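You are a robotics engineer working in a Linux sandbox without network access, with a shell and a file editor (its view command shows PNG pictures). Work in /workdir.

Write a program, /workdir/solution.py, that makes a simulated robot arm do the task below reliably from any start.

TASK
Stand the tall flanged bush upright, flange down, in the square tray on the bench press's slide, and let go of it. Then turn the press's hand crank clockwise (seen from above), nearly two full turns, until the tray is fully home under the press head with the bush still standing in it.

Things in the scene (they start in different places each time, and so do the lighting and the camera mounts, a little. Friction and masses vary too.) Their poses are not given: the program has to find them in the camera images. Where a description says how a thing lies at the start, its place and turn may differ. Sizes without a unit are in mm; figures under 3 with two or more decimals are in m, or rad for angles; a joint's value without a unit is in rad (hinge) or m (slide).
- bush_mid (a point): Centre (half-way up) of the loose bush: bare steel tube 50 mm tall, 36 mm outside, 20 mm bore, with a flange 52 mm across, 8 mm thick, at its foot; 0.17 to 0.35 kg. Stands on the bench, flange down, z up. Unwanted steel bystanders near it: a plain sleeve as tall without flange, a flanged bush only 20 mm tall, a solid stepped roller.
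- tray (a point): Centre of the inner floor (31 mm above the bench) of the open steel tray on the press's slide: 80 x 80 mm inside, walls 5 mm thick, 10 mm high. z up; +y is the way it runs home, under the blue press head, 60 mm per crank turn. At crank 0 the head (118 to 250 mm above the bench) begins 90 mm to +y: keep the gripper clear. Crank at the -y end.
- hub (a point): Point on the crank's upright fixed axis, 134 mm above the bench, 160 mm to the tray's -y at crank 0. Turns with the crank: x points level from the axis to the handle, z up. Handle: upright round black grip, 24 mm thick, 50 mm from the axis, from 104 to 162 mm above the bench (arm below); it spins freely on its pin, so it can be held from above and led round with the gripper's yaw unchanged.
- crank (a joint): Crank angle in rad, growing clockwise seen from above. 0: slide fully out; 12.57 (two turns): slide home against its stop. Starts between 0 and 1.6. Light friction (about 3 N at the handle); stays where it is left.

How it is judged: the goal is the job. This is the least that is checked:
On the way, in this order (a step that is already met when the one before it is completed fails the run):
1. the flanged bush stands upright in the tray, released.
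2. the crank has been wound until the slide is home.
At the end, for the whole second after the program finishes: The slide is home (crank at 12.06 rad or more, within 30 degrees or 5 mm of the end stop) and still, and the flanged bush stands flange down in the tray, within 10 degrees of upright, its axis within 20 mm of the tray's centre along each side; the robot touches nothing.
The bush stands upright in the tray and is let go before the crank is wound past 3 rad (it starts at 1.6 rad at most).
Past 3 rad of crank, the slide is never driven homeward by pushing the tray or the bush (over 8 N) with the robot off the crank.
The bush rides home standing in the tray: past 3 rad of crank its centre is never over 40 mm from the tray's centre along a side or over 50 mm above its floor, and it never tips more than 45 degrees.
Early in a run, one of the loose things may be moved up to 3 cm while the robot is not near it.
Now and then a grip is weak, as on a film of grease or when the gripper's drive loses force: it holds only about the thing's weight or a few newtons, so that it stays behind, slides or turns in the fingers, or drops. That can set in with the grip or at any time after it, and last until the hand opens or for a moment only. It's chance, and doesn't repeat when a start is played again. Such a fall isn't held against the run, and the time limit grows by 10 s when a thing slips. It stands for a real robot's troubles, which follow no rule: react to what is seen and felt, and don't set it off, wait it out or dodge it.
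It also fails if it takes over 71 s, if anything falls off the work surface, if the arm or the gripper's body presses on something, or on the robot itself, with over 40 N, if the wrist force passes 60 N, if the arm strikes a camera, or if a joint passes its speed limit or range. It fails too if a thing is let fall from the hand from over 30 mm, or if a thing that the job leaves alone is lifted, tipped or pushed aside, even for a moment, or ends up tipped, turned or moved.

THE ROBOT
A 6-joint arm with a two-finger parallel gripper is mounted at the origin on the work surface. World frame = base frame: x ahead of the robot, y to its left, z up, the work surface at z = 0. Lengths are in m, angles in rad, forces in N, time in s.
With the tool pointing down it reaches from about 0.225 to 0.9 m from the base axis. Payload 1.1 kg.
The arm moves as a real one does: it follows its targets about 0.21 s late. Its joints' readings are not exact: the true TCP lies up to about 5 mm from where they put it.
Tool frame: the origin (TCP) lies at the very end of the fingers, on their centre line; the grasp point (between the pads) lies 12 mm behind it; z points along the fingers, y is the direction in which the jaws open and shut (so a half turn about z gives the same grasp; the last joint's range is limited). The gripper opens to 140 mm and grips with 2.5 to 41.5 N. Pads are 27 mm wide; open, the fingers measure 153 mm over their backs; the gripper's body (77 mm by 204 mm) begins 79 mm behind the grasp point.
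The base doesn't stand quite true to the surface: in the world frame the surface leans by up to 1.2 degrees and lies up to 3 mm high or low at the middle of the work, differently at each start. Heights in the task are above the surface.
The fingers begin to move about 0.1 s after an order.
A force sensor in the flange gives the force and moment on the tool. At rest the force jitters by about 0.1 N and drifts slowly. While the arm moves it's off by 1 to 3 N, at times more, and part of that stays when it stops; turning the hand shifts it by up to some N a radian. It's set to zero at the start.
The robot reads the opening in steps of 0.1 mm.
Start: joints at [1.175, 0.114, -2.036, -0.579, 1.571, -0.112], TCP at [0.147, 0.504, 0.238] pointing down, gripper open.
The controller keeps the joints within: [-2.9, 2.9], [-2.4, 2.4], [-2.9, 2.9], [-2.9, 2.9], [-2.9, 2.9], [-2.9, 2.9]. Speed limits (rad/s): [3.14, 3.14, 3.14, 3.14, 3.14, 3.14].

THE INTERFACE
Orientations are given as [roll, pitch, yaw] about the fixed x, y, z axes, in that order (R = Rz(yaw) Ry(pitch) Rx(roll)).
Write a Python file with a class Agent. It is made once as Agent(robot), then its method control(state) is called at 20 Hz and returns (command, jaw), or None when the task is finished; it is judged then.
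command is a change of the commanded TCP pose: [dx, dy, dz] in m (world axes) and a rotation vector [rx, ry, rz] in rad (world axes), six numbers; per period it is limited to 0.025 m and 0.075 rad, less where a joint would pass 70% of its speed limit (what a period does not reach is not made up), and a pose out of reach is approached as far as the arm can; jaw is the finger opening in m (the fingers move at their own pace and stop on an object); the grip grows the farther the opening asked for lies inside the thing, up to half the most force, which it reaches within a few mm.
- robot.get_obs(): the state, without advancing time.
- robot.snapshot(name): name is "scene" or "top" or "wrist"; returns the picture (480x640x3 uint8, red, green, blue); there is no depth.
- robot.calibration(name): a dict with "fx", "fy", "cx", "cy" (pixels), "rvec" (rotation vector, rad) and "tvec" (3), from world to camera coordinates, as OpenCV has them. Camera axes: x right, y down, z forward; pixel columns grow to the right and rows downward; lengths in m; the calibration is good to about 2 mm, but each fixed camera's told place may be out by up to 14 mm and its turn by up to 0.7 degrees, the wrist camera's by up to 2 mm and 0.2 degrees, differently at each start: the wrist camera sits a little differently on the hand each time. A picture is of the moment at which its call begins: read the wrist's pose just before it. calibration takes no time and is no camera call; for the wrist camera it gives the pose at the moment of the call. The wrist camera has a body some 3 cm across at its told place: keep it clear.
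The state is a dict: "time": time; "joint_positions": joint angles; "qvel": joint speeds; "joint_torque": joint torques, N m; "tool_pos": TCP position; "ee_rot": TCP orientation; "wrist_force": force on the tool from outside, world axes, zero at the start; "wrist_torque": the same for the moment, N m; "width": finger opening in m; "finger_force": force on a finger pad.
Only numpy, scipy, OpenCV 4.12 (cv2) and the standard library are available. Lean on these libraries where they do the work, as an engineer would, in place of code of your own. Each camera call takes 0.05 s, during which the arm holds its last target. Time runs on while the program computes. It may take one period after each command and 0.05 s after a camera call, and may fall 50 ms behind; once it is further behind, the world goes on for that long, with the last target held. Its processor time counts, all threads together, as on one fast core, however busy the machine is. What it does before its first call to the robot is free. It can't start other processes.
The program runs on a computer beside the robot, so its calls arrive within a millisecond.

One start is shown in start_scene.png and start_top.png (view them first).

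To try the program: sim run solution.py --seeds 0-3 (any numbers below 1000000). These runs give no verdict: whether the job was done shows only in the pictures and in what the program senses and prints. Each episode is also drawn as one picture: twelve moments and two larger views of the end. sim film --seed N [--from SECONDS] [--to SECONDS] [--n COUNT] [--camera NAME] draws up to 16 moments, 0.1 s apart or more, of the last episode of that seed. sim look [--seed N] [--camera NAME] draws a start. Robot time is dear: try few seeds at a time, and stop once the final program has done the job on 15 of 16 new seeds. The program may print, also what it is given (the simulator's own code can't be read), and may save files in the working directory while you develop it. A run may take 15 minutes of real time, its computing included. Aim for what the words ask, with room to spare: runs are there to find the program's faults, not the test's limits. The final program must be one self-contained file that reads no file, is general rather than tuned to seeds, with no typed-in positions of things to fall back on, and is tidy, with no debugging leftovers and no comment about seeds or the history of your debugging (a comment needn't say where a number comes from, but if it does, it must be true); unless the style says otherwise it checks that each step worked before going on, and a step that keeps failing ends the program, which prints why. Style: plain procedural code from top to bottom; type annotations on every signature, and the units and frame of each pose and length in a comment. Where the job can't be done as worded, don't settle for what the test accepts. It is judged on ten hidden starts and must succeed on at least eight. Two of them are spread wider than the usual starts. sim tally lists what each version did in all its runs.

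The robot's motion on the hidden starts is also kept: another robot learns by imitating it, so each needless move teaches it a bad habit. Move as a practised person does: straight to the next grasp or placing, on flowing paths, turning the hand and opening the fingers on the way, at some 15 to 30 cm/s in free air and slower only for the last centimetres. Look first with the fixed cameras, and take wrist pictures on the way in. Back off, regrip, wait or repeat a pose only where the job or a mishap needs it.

View /workdir/start_scene.png

View /workdir/start_top.png

```bash
cd /workdir; ls -la; sim --help; sim run --help; sim look --help; sim film --help; nproc; python3 -c "import cv2,scipy,numpy;print(cv2.__version__,scipy.__version__,numpy.__version__)"
```

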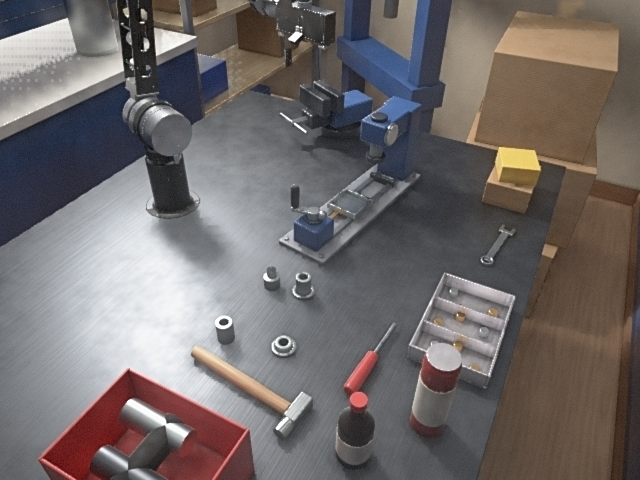

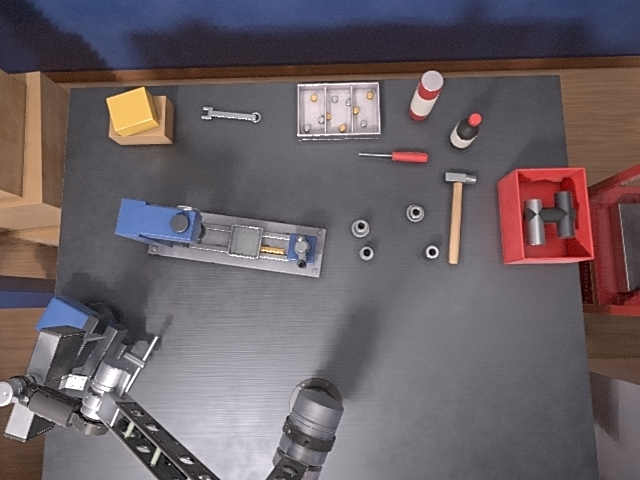

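```text
total 896
drwxr-xr-x  3 agent agent   4096 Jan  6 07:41 .
drwxr-xr-x 23 root  root    4096 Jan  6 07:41 ..
drwxr-xr-x  2 agent agent   4096 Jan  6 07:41 pics
-rw-r--r--  1 agent agent 449681 Jan  1  1970 start_scene.png
-rw-r--r--  1 agent agent 451930 Jan  1  1970 start_top.png
usage: sim [-h] {run,look,film,tally} ...

positional arguments:
  {run,look,film,tally}

options:
  -h, --help            show this help message and exit
usage: sim run [-h] [--seeds SEEDS] [--film] program

positional arguments:
  program

options:
  -h, --help     show this help message and exit
  --seeds SEEDS
  --film
usage: sim look [-h] [--seed SEED] [--camera CAMERA]

options:
  -h, --help       show this help message and exit
  --seed SEED
  --camera CAMERA
usage: sim film [-h] [--seed SEED] [--from START] [--to STOP] [--n N]
                [--camera CAMERA]

options:
  -h, --help       show this help message and exit
  --seed SEED
  --from START
  --to STOP
  --n N
  --camera CAMERA
4
4.12.0 1.16.1 2.3.5
```

```bash
cd /workdir; for s in 1 2 3; do sim look --seed $s; done; sim look --seed 1 --camera wrist; sim look --seed 1 --camera top; ls -la pics; sim tally
```

```text
picture: /workdir/pics/look_1.png
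picture: /workdir/pics/look_2.png
picture: /workdir/pics/look_3.png
picture: /workdir/pics/look_4.png
picture: /workdir/pics/look_5.png
total 2168
drwxr-xr-x 2 agent agent   4096 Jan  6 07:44 .
drwxr-xr-x 3 agent agent   4096 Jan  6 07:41 ..
-rw-r--r-- 1 agent agent 454034 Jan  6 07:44 look_1.png
-rw-r--r-- 1 agent agent 460299 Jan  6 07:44 look_2.png
-rw-r--r-- 1 agent agent 455109 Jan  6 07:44 look_3.png
-rw-r--r-- 1 agent agent 392796 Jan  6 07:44 look_4.png
-rw-r--r-- 1 agent agent 442251 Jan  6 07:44 look_5.png
no runs yet
```

```bash
cd /workdir; mkdir -p d; cat > grab.py <<'E'
import numpy as np, cv2, pickle, time, os
class Agent:
    def __init__(s, robot):
        s.r=robot
    def control(s, st):
        d={'st':st}
        for n in ('top','scene','wrist'):
            d['cal_'+n]=s.r.calibration(n); d[n]=s.r.snapshot(n)
        k=len([f for f in os.listdir('/workdir/d') if f.startswith('g')])
        pickle.dump(d,open('/workdir/d/g%02d.pkl'%k,'wb'))
        print(k)
        if k<2:
            print(st); print({k:v for k,v in d.items() if k.startswith('cal')})
        return None
E
time sim run grab.py --seeds 0-11; ls d pics
```

View /workdir/pics/look_4.png

```text
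seed 0: ran (1.45 s)
  peaks (forces smoothed over 0.04 s; joint_speed as a share of its limit): {'wrist_N': 0.01, 'joint_speed': 0.0}
  printed:
    3
seed 1: ran (1.45 s)
  peaks (forces smoothed over 0.04 s; joint_speed as a share of its limit): {'wrist_N': 0.01, 'joint_speed': 0.0}
  printed:
    0
    {'time': 0.0, 'joint_positions': array([ 1.17501472,  0.11382196, -2.03699064, -0.57776406,  1.57081559,
           -0.11199498]), 'qvel': array([-2.41346194e-04,  1.97096473e-04, -1.36625075e-03, -2.05925307e-06,
            1.65571963e-03,  1.41555681e-03]), 'joint_torque': array([ -0.17348074, -14.48681764,  10.34554258,  -2.19826686,
             0.02695049,   0.04440473]), 'tool_pos': array([0.14668235, 0.50327574, 0.23770965]), 'ee_rot': array([-3.14132180e+00,  2.23595025e-03,  1.28700999e+00]), 'wrist_force': array([0., 0., 0.]), 'wrist_torque': array([0.01338936, 0.00892573, 0.00504526]), 'finger_force': 0.0, 'width': 0.13968}
    {'cal_top': {'fx': 444.1178978285996, 'fy': 444.1178978285996, 'cx': 324.33935841969605, 'cy': 234.44881926775133, 'rvec': array([ 2.11177622, -2.15531985,  0.16690721]), 'tvec': array([-0.02174977,  0.48256324,  1.19892982])}, 'cal_scene': {'fx': 519.7149070117637, 'fy': 519.7149070117637, 'cx': 318.4913772797313, 'cy': 238.56193410329382, 'rvec': array([ 2.15365983,  0.52755297, -0.27479408]), 'tvec': array([-0.39943098, -0.06047458,  1.44922882])}, 'cal_wrist': {'fx': 340.79554329994716, 'fy': 340.79554329994716, 'cx': 325.6143999163658, 'cy': 239.6423660204431, 'rvec': array([-2.85265496,  0.40748683,  0.0550735 ]), 'tvec': array([-0.00484291,  0.47127329,  0.55208334])}}
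seed 2: ran (1.45 s)
  peaks (forces smoothed over 0.04 s; joint_speed as a share of its limit): {'wrist_N': 0.02, 'joint_speed': 0.0}
  printed:
    1
    {'time': 0.0, 'joint_positions': array([ 1.17501304,  0.11382149, -2.03696913, -0.5777582 ,  1.57079644,
           -0.11198799]), 'qvel': array([-0.00054016, -0.0007528 ,  0.0012122 ,  0.00131271,  0.00099449,
           -0.00118213]), 'joint_torque': array([ 5.74676951e-02, -1.48791041e+01,  1.01876471e+01, -2.18738655e+00,
           -9.76398481e-03, -3.44953283e-02]), 'tool_pos': array([0.14669045, 0.50328128, 0.23771913]), 'ee_rot': array([-3.14134264e+00,  2.22207554e-03,  1.28700132e+00]), 'wrist_force': array([0., 0., 0.]), 'wrist_torque': array([-0.00020554,  0.00194518,  0.00146685]), 'finger_force': 0.0, 'width': 0.13968}
    {'cal_top': {'fx': 444.1178978285996, 'fy': 444.1178978285996, 'cx': 324.33935841969605, 'cy': 234.44881926775133, 'rvec': array([ 2.14612189, -2.11605828,  0.20502064]), 'tvec': array([-0.06192791,  0.49857164,  1.2000787 ])}, 'cal_scene': {'fx': 519.7149070117637, 'fy': 519.7149070117637, 'cx': 318.4913772797313, 'cy': 238.56193410329382, 'rvec': array([ 2.1831118 ,  0.53932299, -0.27353764]), 'tvec': array([-0.39521752, -0.0778031 ,  1.44565136])}, 'cal_wrist': {'fx': 340.79554329994716, 'fy': 340.79554329994716, 'cx': 325.6143999163658, 'cy': 239.6423660204431, 'rvec': array([-2.85266785,  0.407511  ,  0.05505649]), 'tvec': array([-0.00485354,  0.47128558,  0.55208603])}}
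seed 3: ran (1.45 s)
  peaks (forces smoothed over 0.04 s; joint_speed as a share of its limit): {'wrist_N': 0.02, 'joint_speed': 0.0}
  printed:
    2
seed 4: ran (1.45 s)
  peaks (forces smoothed over 0.04 s; joint_speed as a share of its limit): {'wrist_N': 0.04, 'joint_speed': 0.0}
  printed:
    6
seed 5: ran (1.45 s)
  peaks (forces smoothed over 0.04 s; joint_speed as a share of its limit): {'wrist_N': 0.02, 'joint_speed': 0.0}
  printed:
    4
seed 6: ran (1.45 s)
  peaks (forces smoothed over 0.04 s; joint_speed as a share of its limit): {'wrist_N': 0.02, 'joint_speed': 0.0}
  printed:
    5
seed 7: ran (1.45 s)
  peaks (forces smoothed over 0.04 s; joint_speed as a share of its limit): {'wrist_N': 0.03, 'joint_speed': 0.0}
  printed:
    7
seed 8: ran (1.45 s)
  peaks (forces smoothed over 0.04 s; joint_speed as a share of its limit): {'wrist_N': 0.02, 'joint_speed': 0.0}
  printed:
    9
seed 9: ran (1.45 s)
  peaks (forces smoothed over 0.04 s; joint_speed as a share of its limit): {'wrist_N': 0.02, 'joint_speed': 0.0}
  printed:
    8
seed 10: ran (1.45 s)
  peaks (forces smoothed over 0.04 s; joint_speed as a share of its limit): {'wrist_N': 0.02, 'joint_speed': 0.0}
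  printed:
    10
seed 11: ran (1.45 s)
  peaks (forces smoothed over 0.04 s; joint_speed as a share of its limit): {'wrist_N': 0.02, 'joint_speed': 0.0}
  printed:
    11
12 run
d:
g00.pkl
g01.pkl
g02.pkl
g03.pkl
g04.pkl
g05.pkl
g06.pkl
g07.pkl
g08.pkl
g09.pkl
g10.pkl
g11.pkl

pics:
look_1.png
look_2.png
look_3.png
look_4.png
look_5.png

real	0m9.668s
user	0m0.028s
sys	0m0.004s
```

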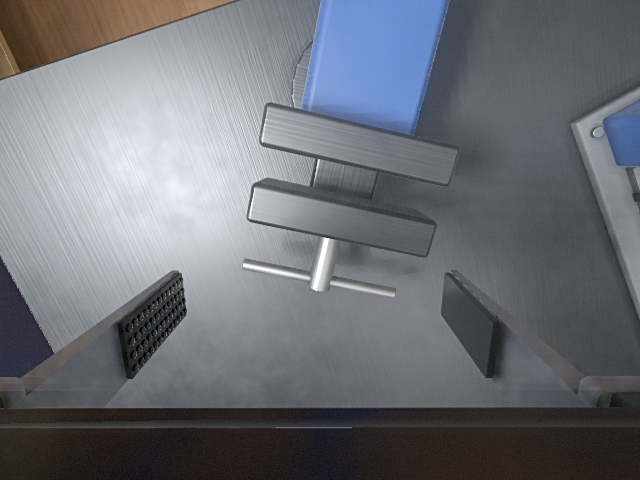

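```bash
cd /workdir; cat > m.py <<'E'
import pickle,cv2,numpy as np
from scipy.spatial.transform import Rotation as Ro
D=[pickle.load(open('d/g%02d.pkl'%k,'rb')) for k in range(12)]
for n in('top','scene'):
  for h in (0,1):
    im=[d[n][:,:,::-1] for d in D[6*h:6*h+6]]
    cv2.imwrite(f'pics/m_{n}{h}.png',np.vstack([np.hstack(im[:3]),np.hstack(im[3:])]))
np.set_printoptions(precision=4,suppress=True)
for d in D[:4]:
  for n in('top','scene','wrist'):
    c=d['cal_'+n];R=cv2.Rodrigues(c['rvec'])[0];p=-R.T@c['tvec'];print(n,p,R[2])
  Rt=Ro.from_euler('xyz',d['st']['ee_rot']).as_matrix()
  print(Rt.T@(p-d['st']['tool_pos']));print(Rt.T@R.T)
E
python3 m.py
```

View /workdir/pics/m_top0.png

View /workdir/pics/m_top1.png

View /workdir/pics/m_scene0.png

```text
top [ 0.2815 -0.0376  1.261 ] [ 0.162   0.0048 -0.9868]
scene [ 0.9173 -0.8788  0.8061] [-0.3776  0.7125 -0.5914]
wrist [0.1726 0.5729 0.411 ] [-0.0735 -0.2486 -0.9658]
[ 0.0737  0.0053 -0.1735]
[[-0.0001 -0.9664 -0.2571]
 [ 1.      0.0001 -0.0007]
 [ 0.0007 -0.2571  0.9664]]
top [ 0.2746 -0.0435  1.2709] [ 0.1804 -0.0092 -0.9835]
scene [ 0.9114 -0.8595  0.8263] [-0.3738  0.6933 -0.6161]
wrist [0.1726 0.5729 0.411 ] [-0.0735 -0.2486 -0.9658]
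[ 0.0737  0.0053 -0.1735]
[[-0.0001 -0.9664 -0.2571]
 [ 1.      0.0001 -0.0007]
 [ 0.0007 -0.2571  0.9664]]
top [ 0.266  -0.0494  1.2651] [ 0.1631  0.0114 -0.9865]
scene [ 0.8995 -0.8664  0.84  ] [-0.361   0.6857 -0.632 ]
wrist [0.1726 0.5729 0.411 ] [-0.0734 -0.2486 -0.9658]
[ 0.0737  0.0053 -0.1735]
[[-0.0001 -0.9664 -0.2571]
 [ 1.      0.0001 -0.0006]
 [ 0.0006 -0.2571  0.9664]]
top [ 0.2885 -0.0664  1.2457] [ 0.1688  0.0076 -0.9856]
scene [ 0.8979 -0.8701  0.8521] [-0.3656  0.6983 -0.6154]
wrist [0.1726 0.5729 0.411 ] [-0.0735 -0.2486 -0.9658]
[ 0.0737  0.0053 -0.1735]
[[-0.0001 -0.9664 -0.2571]
 [ 1.      0.0001 -0.0007]
 [ 0.0007 -0.2571  0.9664]]
```

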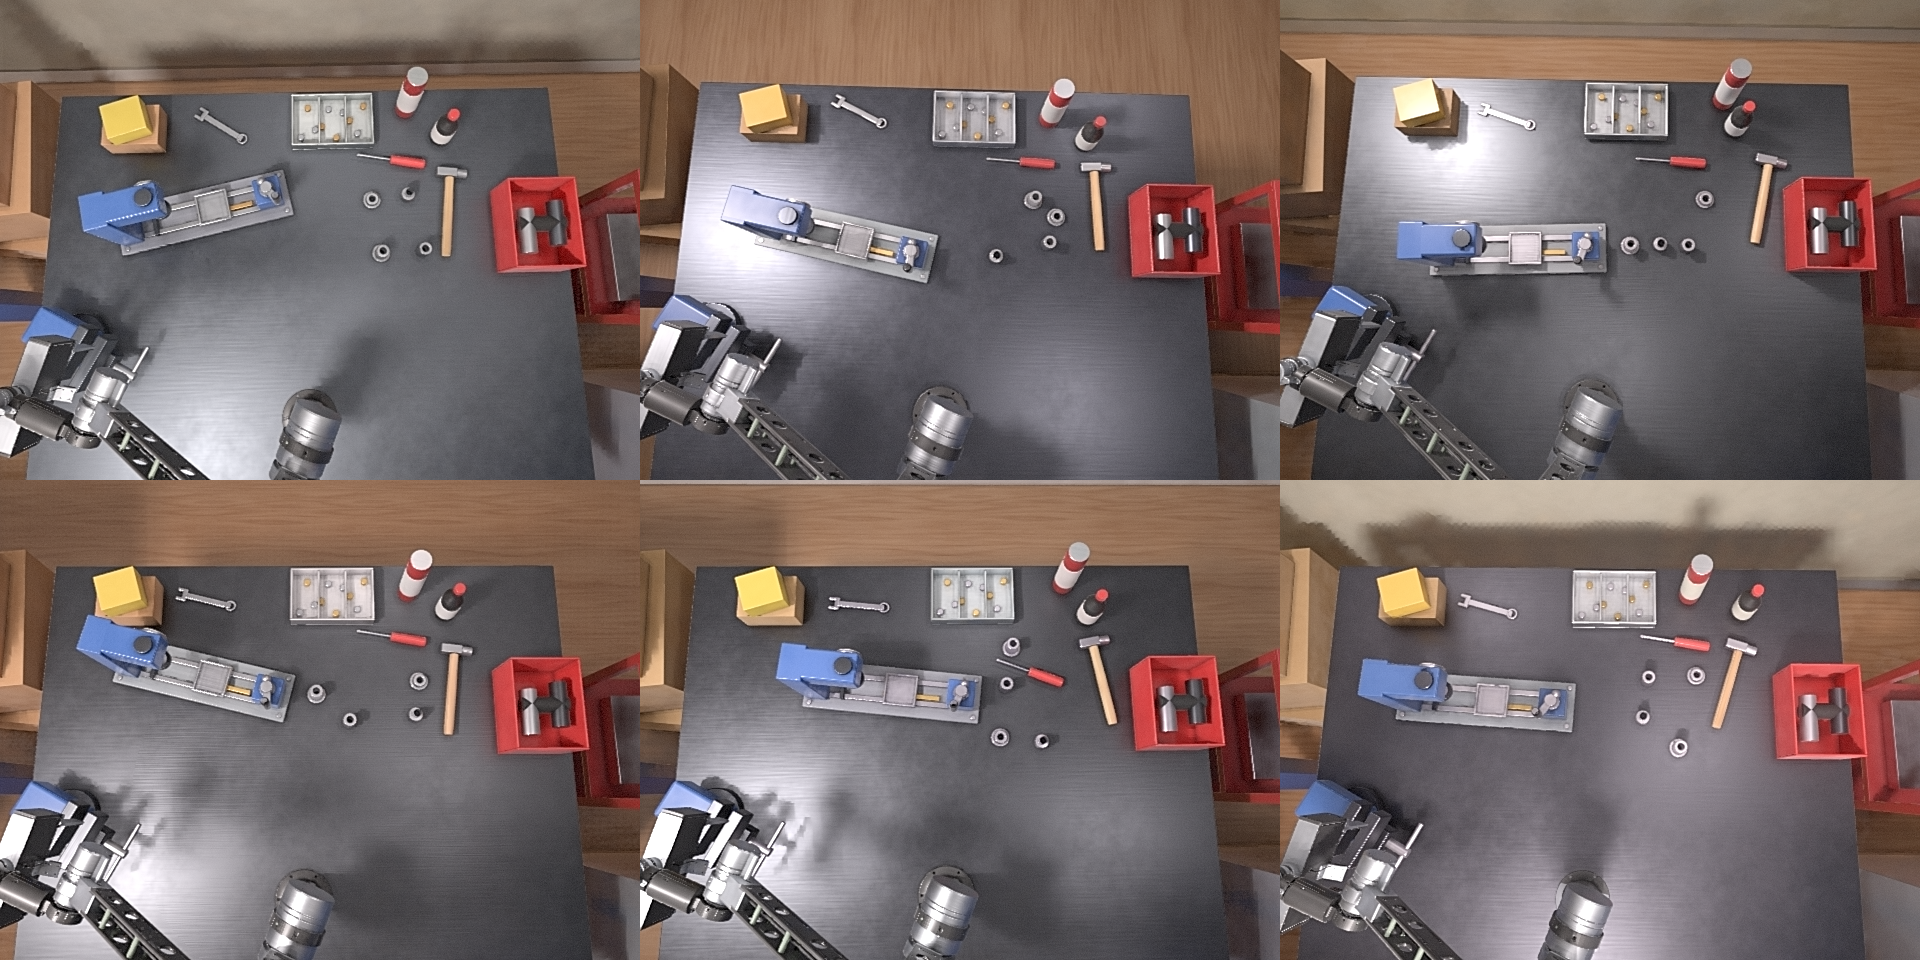

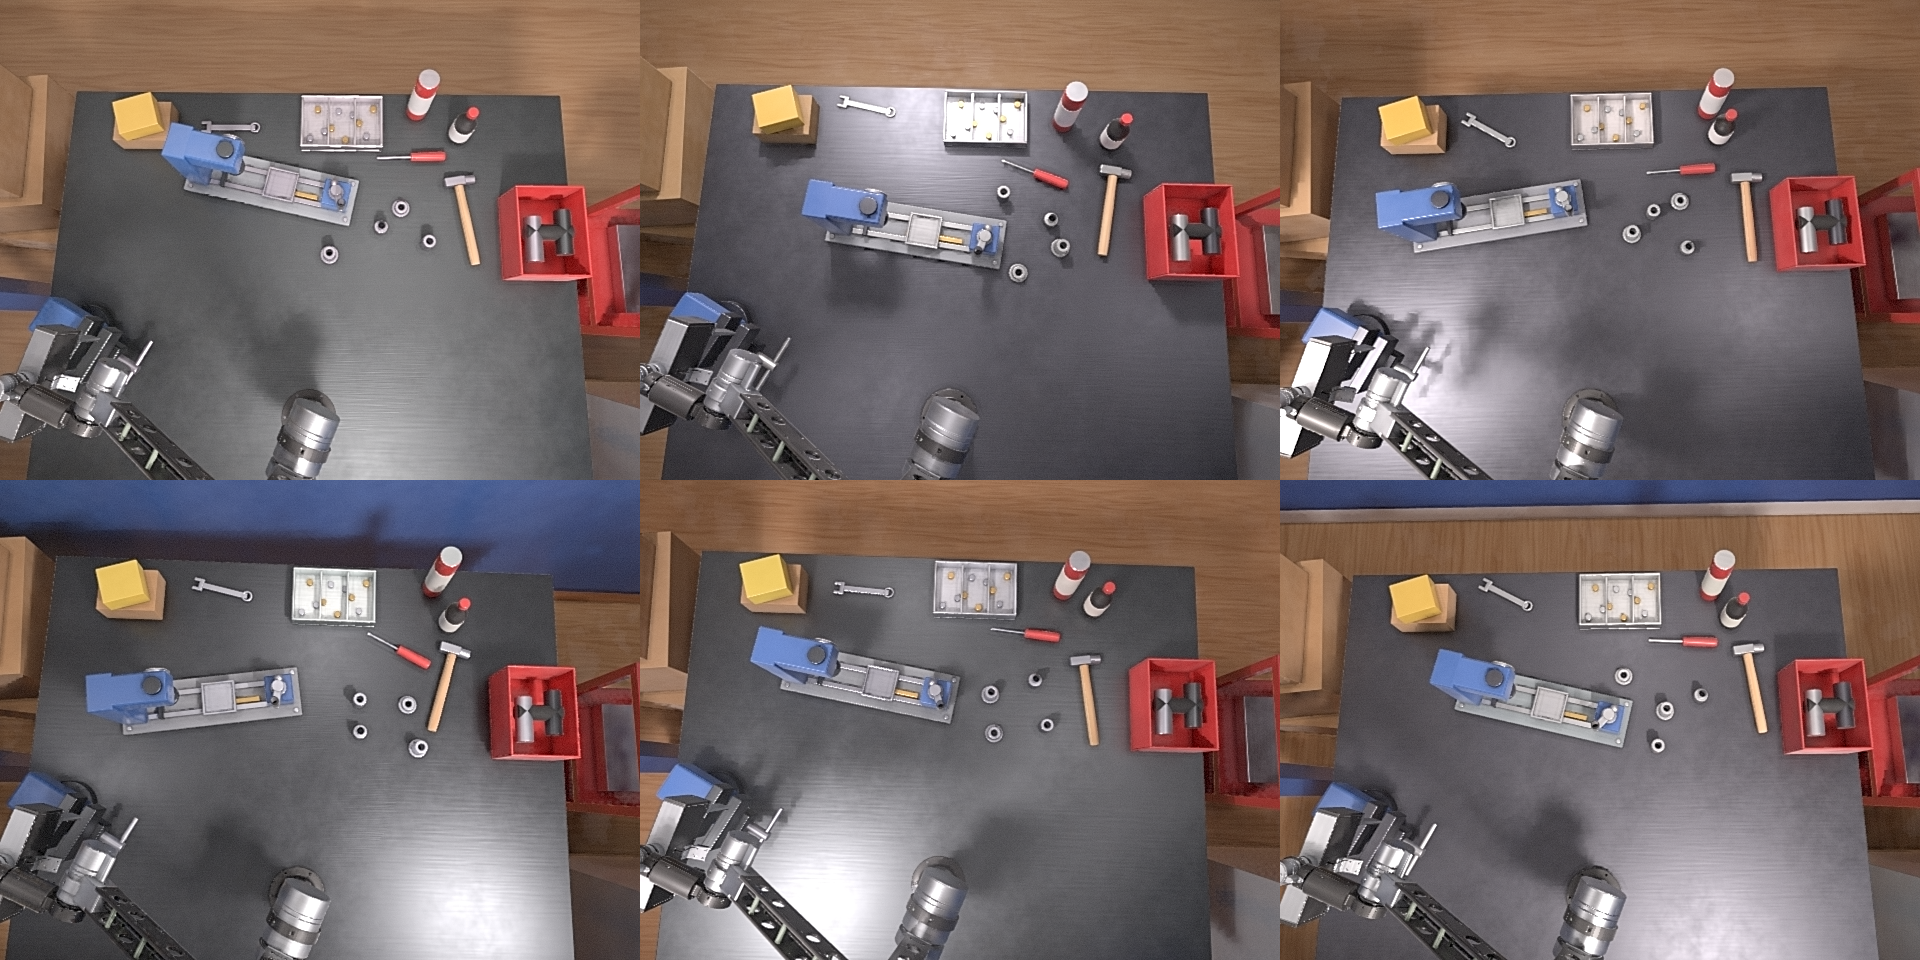

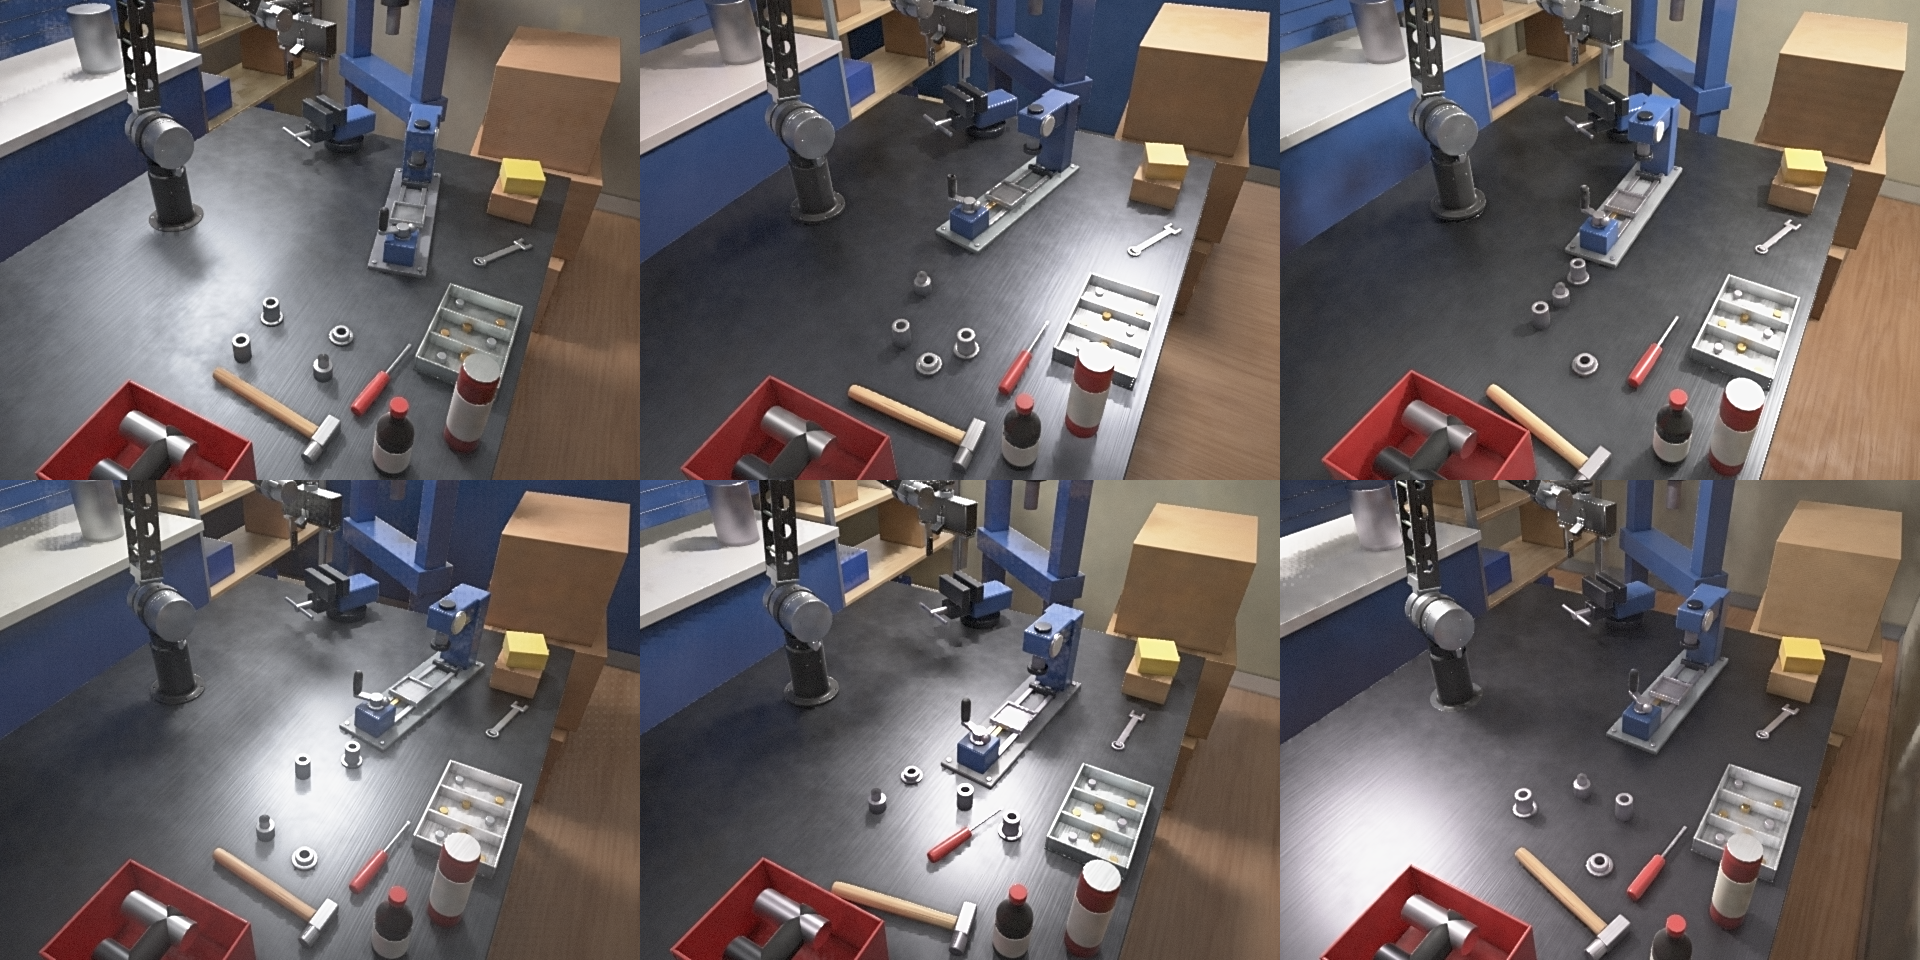

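```bash
cd /workdir; cat > survey.py <<'E'
import numpy as np, cv2, pickle, time, os
from scipy.spatial.transform import Rotation as Ro
class Agent:
    def __init__(s, robot):
        s.r=robot; s.g=None; s.log=[]; s.pics=[]
    def pic(s,n):
        st=s.r.get_obs(); c=s.r.calibration(n); s.pics.append((n,st,c,s.r.snapshot(n)))
    def go(s,p,yaw,T,jaw=0.14,pitch=0,snap=0):
        p0=s.p.copy(); R0=s.R; R1=Ro.from_euler('xyz',[np.pi,pitch,yaw]); rv=(R1*R0.inv()).as_rotvec()
        n=int(T*20)
        for i in range(1,n+1):
            u=i/n; u=u*u*(3-2*u)
            q=p0+(np.array(p)-p0)*u; R=Ro.from_rotvec(rv*u)*R0
            c=np.r_[q-s.p,(R*s.R.inv()).as_rotvec()]; s.p=q; s.R=R
            if snap and i%snap==0: s.pic('wrist')
            yield c,jaw
    def hold(s,n,jaw=0.14):
        for i in range(n): yield np.zeros(6),jaw
    def main(s,st):
        s.p=st['tool_pos'].copy(); s.R=Ro.from_euler('xyz',st['ee_rot'])
        s.pic('top'); s.pic('scene')
        yield from s.go([0.33,0.2,0.30],-0.3,2.0,snap=10)
        for p,y in [([0.45,0.15,0.30],-1.57),([0.45,0.0,0.22],-1.57),([0.33,0.1,0.2],-1.57),([0.58,0.1,0.2],-1.57),([0.45,0.12,0.19],-1.57),([0.45,-0.2,0.2],-1.57),([0.45,-0.2,0.12],-1.57)]:
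            yield from s.go(p,y,1.4)
            s.pic('wrist')
            yield from s.hold(10); s.pic('wrist')
        s.pic('scene')
        yield from s.go([0.40,-0.2,0.2],-1.57,1.0,jaw=0.06)
        yield from s.hold(10,0.06); s.pic('wrist')
        for i in range(1,70):
            a=0.15*i; q=np.array([0.35+0.05*np.cos(a),-0.2+0.05*np.sin(a),0.2]); c=np.r_[q-s.p,0,0,0]; s.p=q
            yield c,0.024
        yield from s.hold(15,0.024); s.pic('wrist')
    def control(s, st):
        if s.g is None: s.g=s.main(st)
        o=next(s.g,None)
        s.log.append((st,s.p.copy(),s.R.as_euler('xyz'),s.r.get_obs()['time']))
        if o is None:
            k=len([f for f in os.listdir('/workdir/d') if f.startswith('s')])
            pickle.dump((s.pics,s.log),open('/workdir/d/s%02d.pkl'%k,'wb'))
        return o
E
time sim run survey.py --seeds 3; ls pics
cat > m2.py <<'E'
import pickle,cv2,numpy as np
P,L=pickle.load(open('d/s00.pkl','rb'))
for i,p in enumerate(P):
    cv2.imwrite(f'pics/s_{i:02d}.png',p[3][:,:,::-1]); print(i,p[0],p[1]['time'],p[1]['tool_pos'].round(3))
im=[P[i][3][:,:,::-1] for i in (3,4,5,7,9,11,13,15,17,19,20,22)]
cv2.imwrite('pics/m.png',np.vstack([np.hstack(im[i:i+3]) for i in (0,3,6,9)]))
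E
python3 m2.py
```

View /workdir/pics/m.png

```text
seed 3: ran (23.45 s)
  peaks (forces smoothed over 0.04 s; joint_speed as a share of its limit): {'wrist_N': 0.72, 'joint_speed': 0.35}
seed 3 drawn, picture: /workdir/pics/film_13_3.png
1 run
film_13_3.png
look_1.png
look_2.png
look_3.png
look_4.png
look_5.png
m_scene0.png
m_scene1.png
m_top0.png
m_top1.png
0 top 0.0 [0.147 0.503 0.238]
1 scene 0.05 [0.147 0.503 0.238]
2 wrist 0.55 [0.156 0.488 0.242]
3 wrist 1.1 [0.207 0.407 0.259]
4 wrist 1.65 [0.273 0.297 0.282]
5 wrist 2.2 [0.321 0.215 0.297]
6 wrist 3.7 [0.441 0.154 0.301]
7 wrist 4.25 [0.45  0.151 0.301]
8 wrist 5.7 [0.45  0.011 0.226]
9 wrist 6.25 [0.45  0.001 0.221]
10 wrist 7.7 [0.339 0.094 0.202]
11 wrist 8.25 [0.331 0.101 0.201]
12 wrist 9.7 [0.563 0.102 0.2  ]
13 wrist 10.25 [0.58  0.101 0.201]
14 wrist 11.7 [0.459 0.119 0.192]
15 wrist 12.25 [0.45  0.121 0.191]
16 wrist 13.7 [ 0.45  -0.177  0.2  ]
17 wrist 14.25 [ 0.45  -0.199  0.201]
18 wrist 15.7 [ 0.45  -0.199  0.126]
19 wrist 16.25 [ 0.45  -0.199  0.121]
20 scene 16.3 [ 0.45  -0.199  0.121]
21 wrist 17.85 [ 0.4   -0.199  0.2  ]
22 wrist 22.1 [ 0.32  -0.239  0.201]

real	0m19.797s
user	0m0.025s
sys	0m0.008s
```

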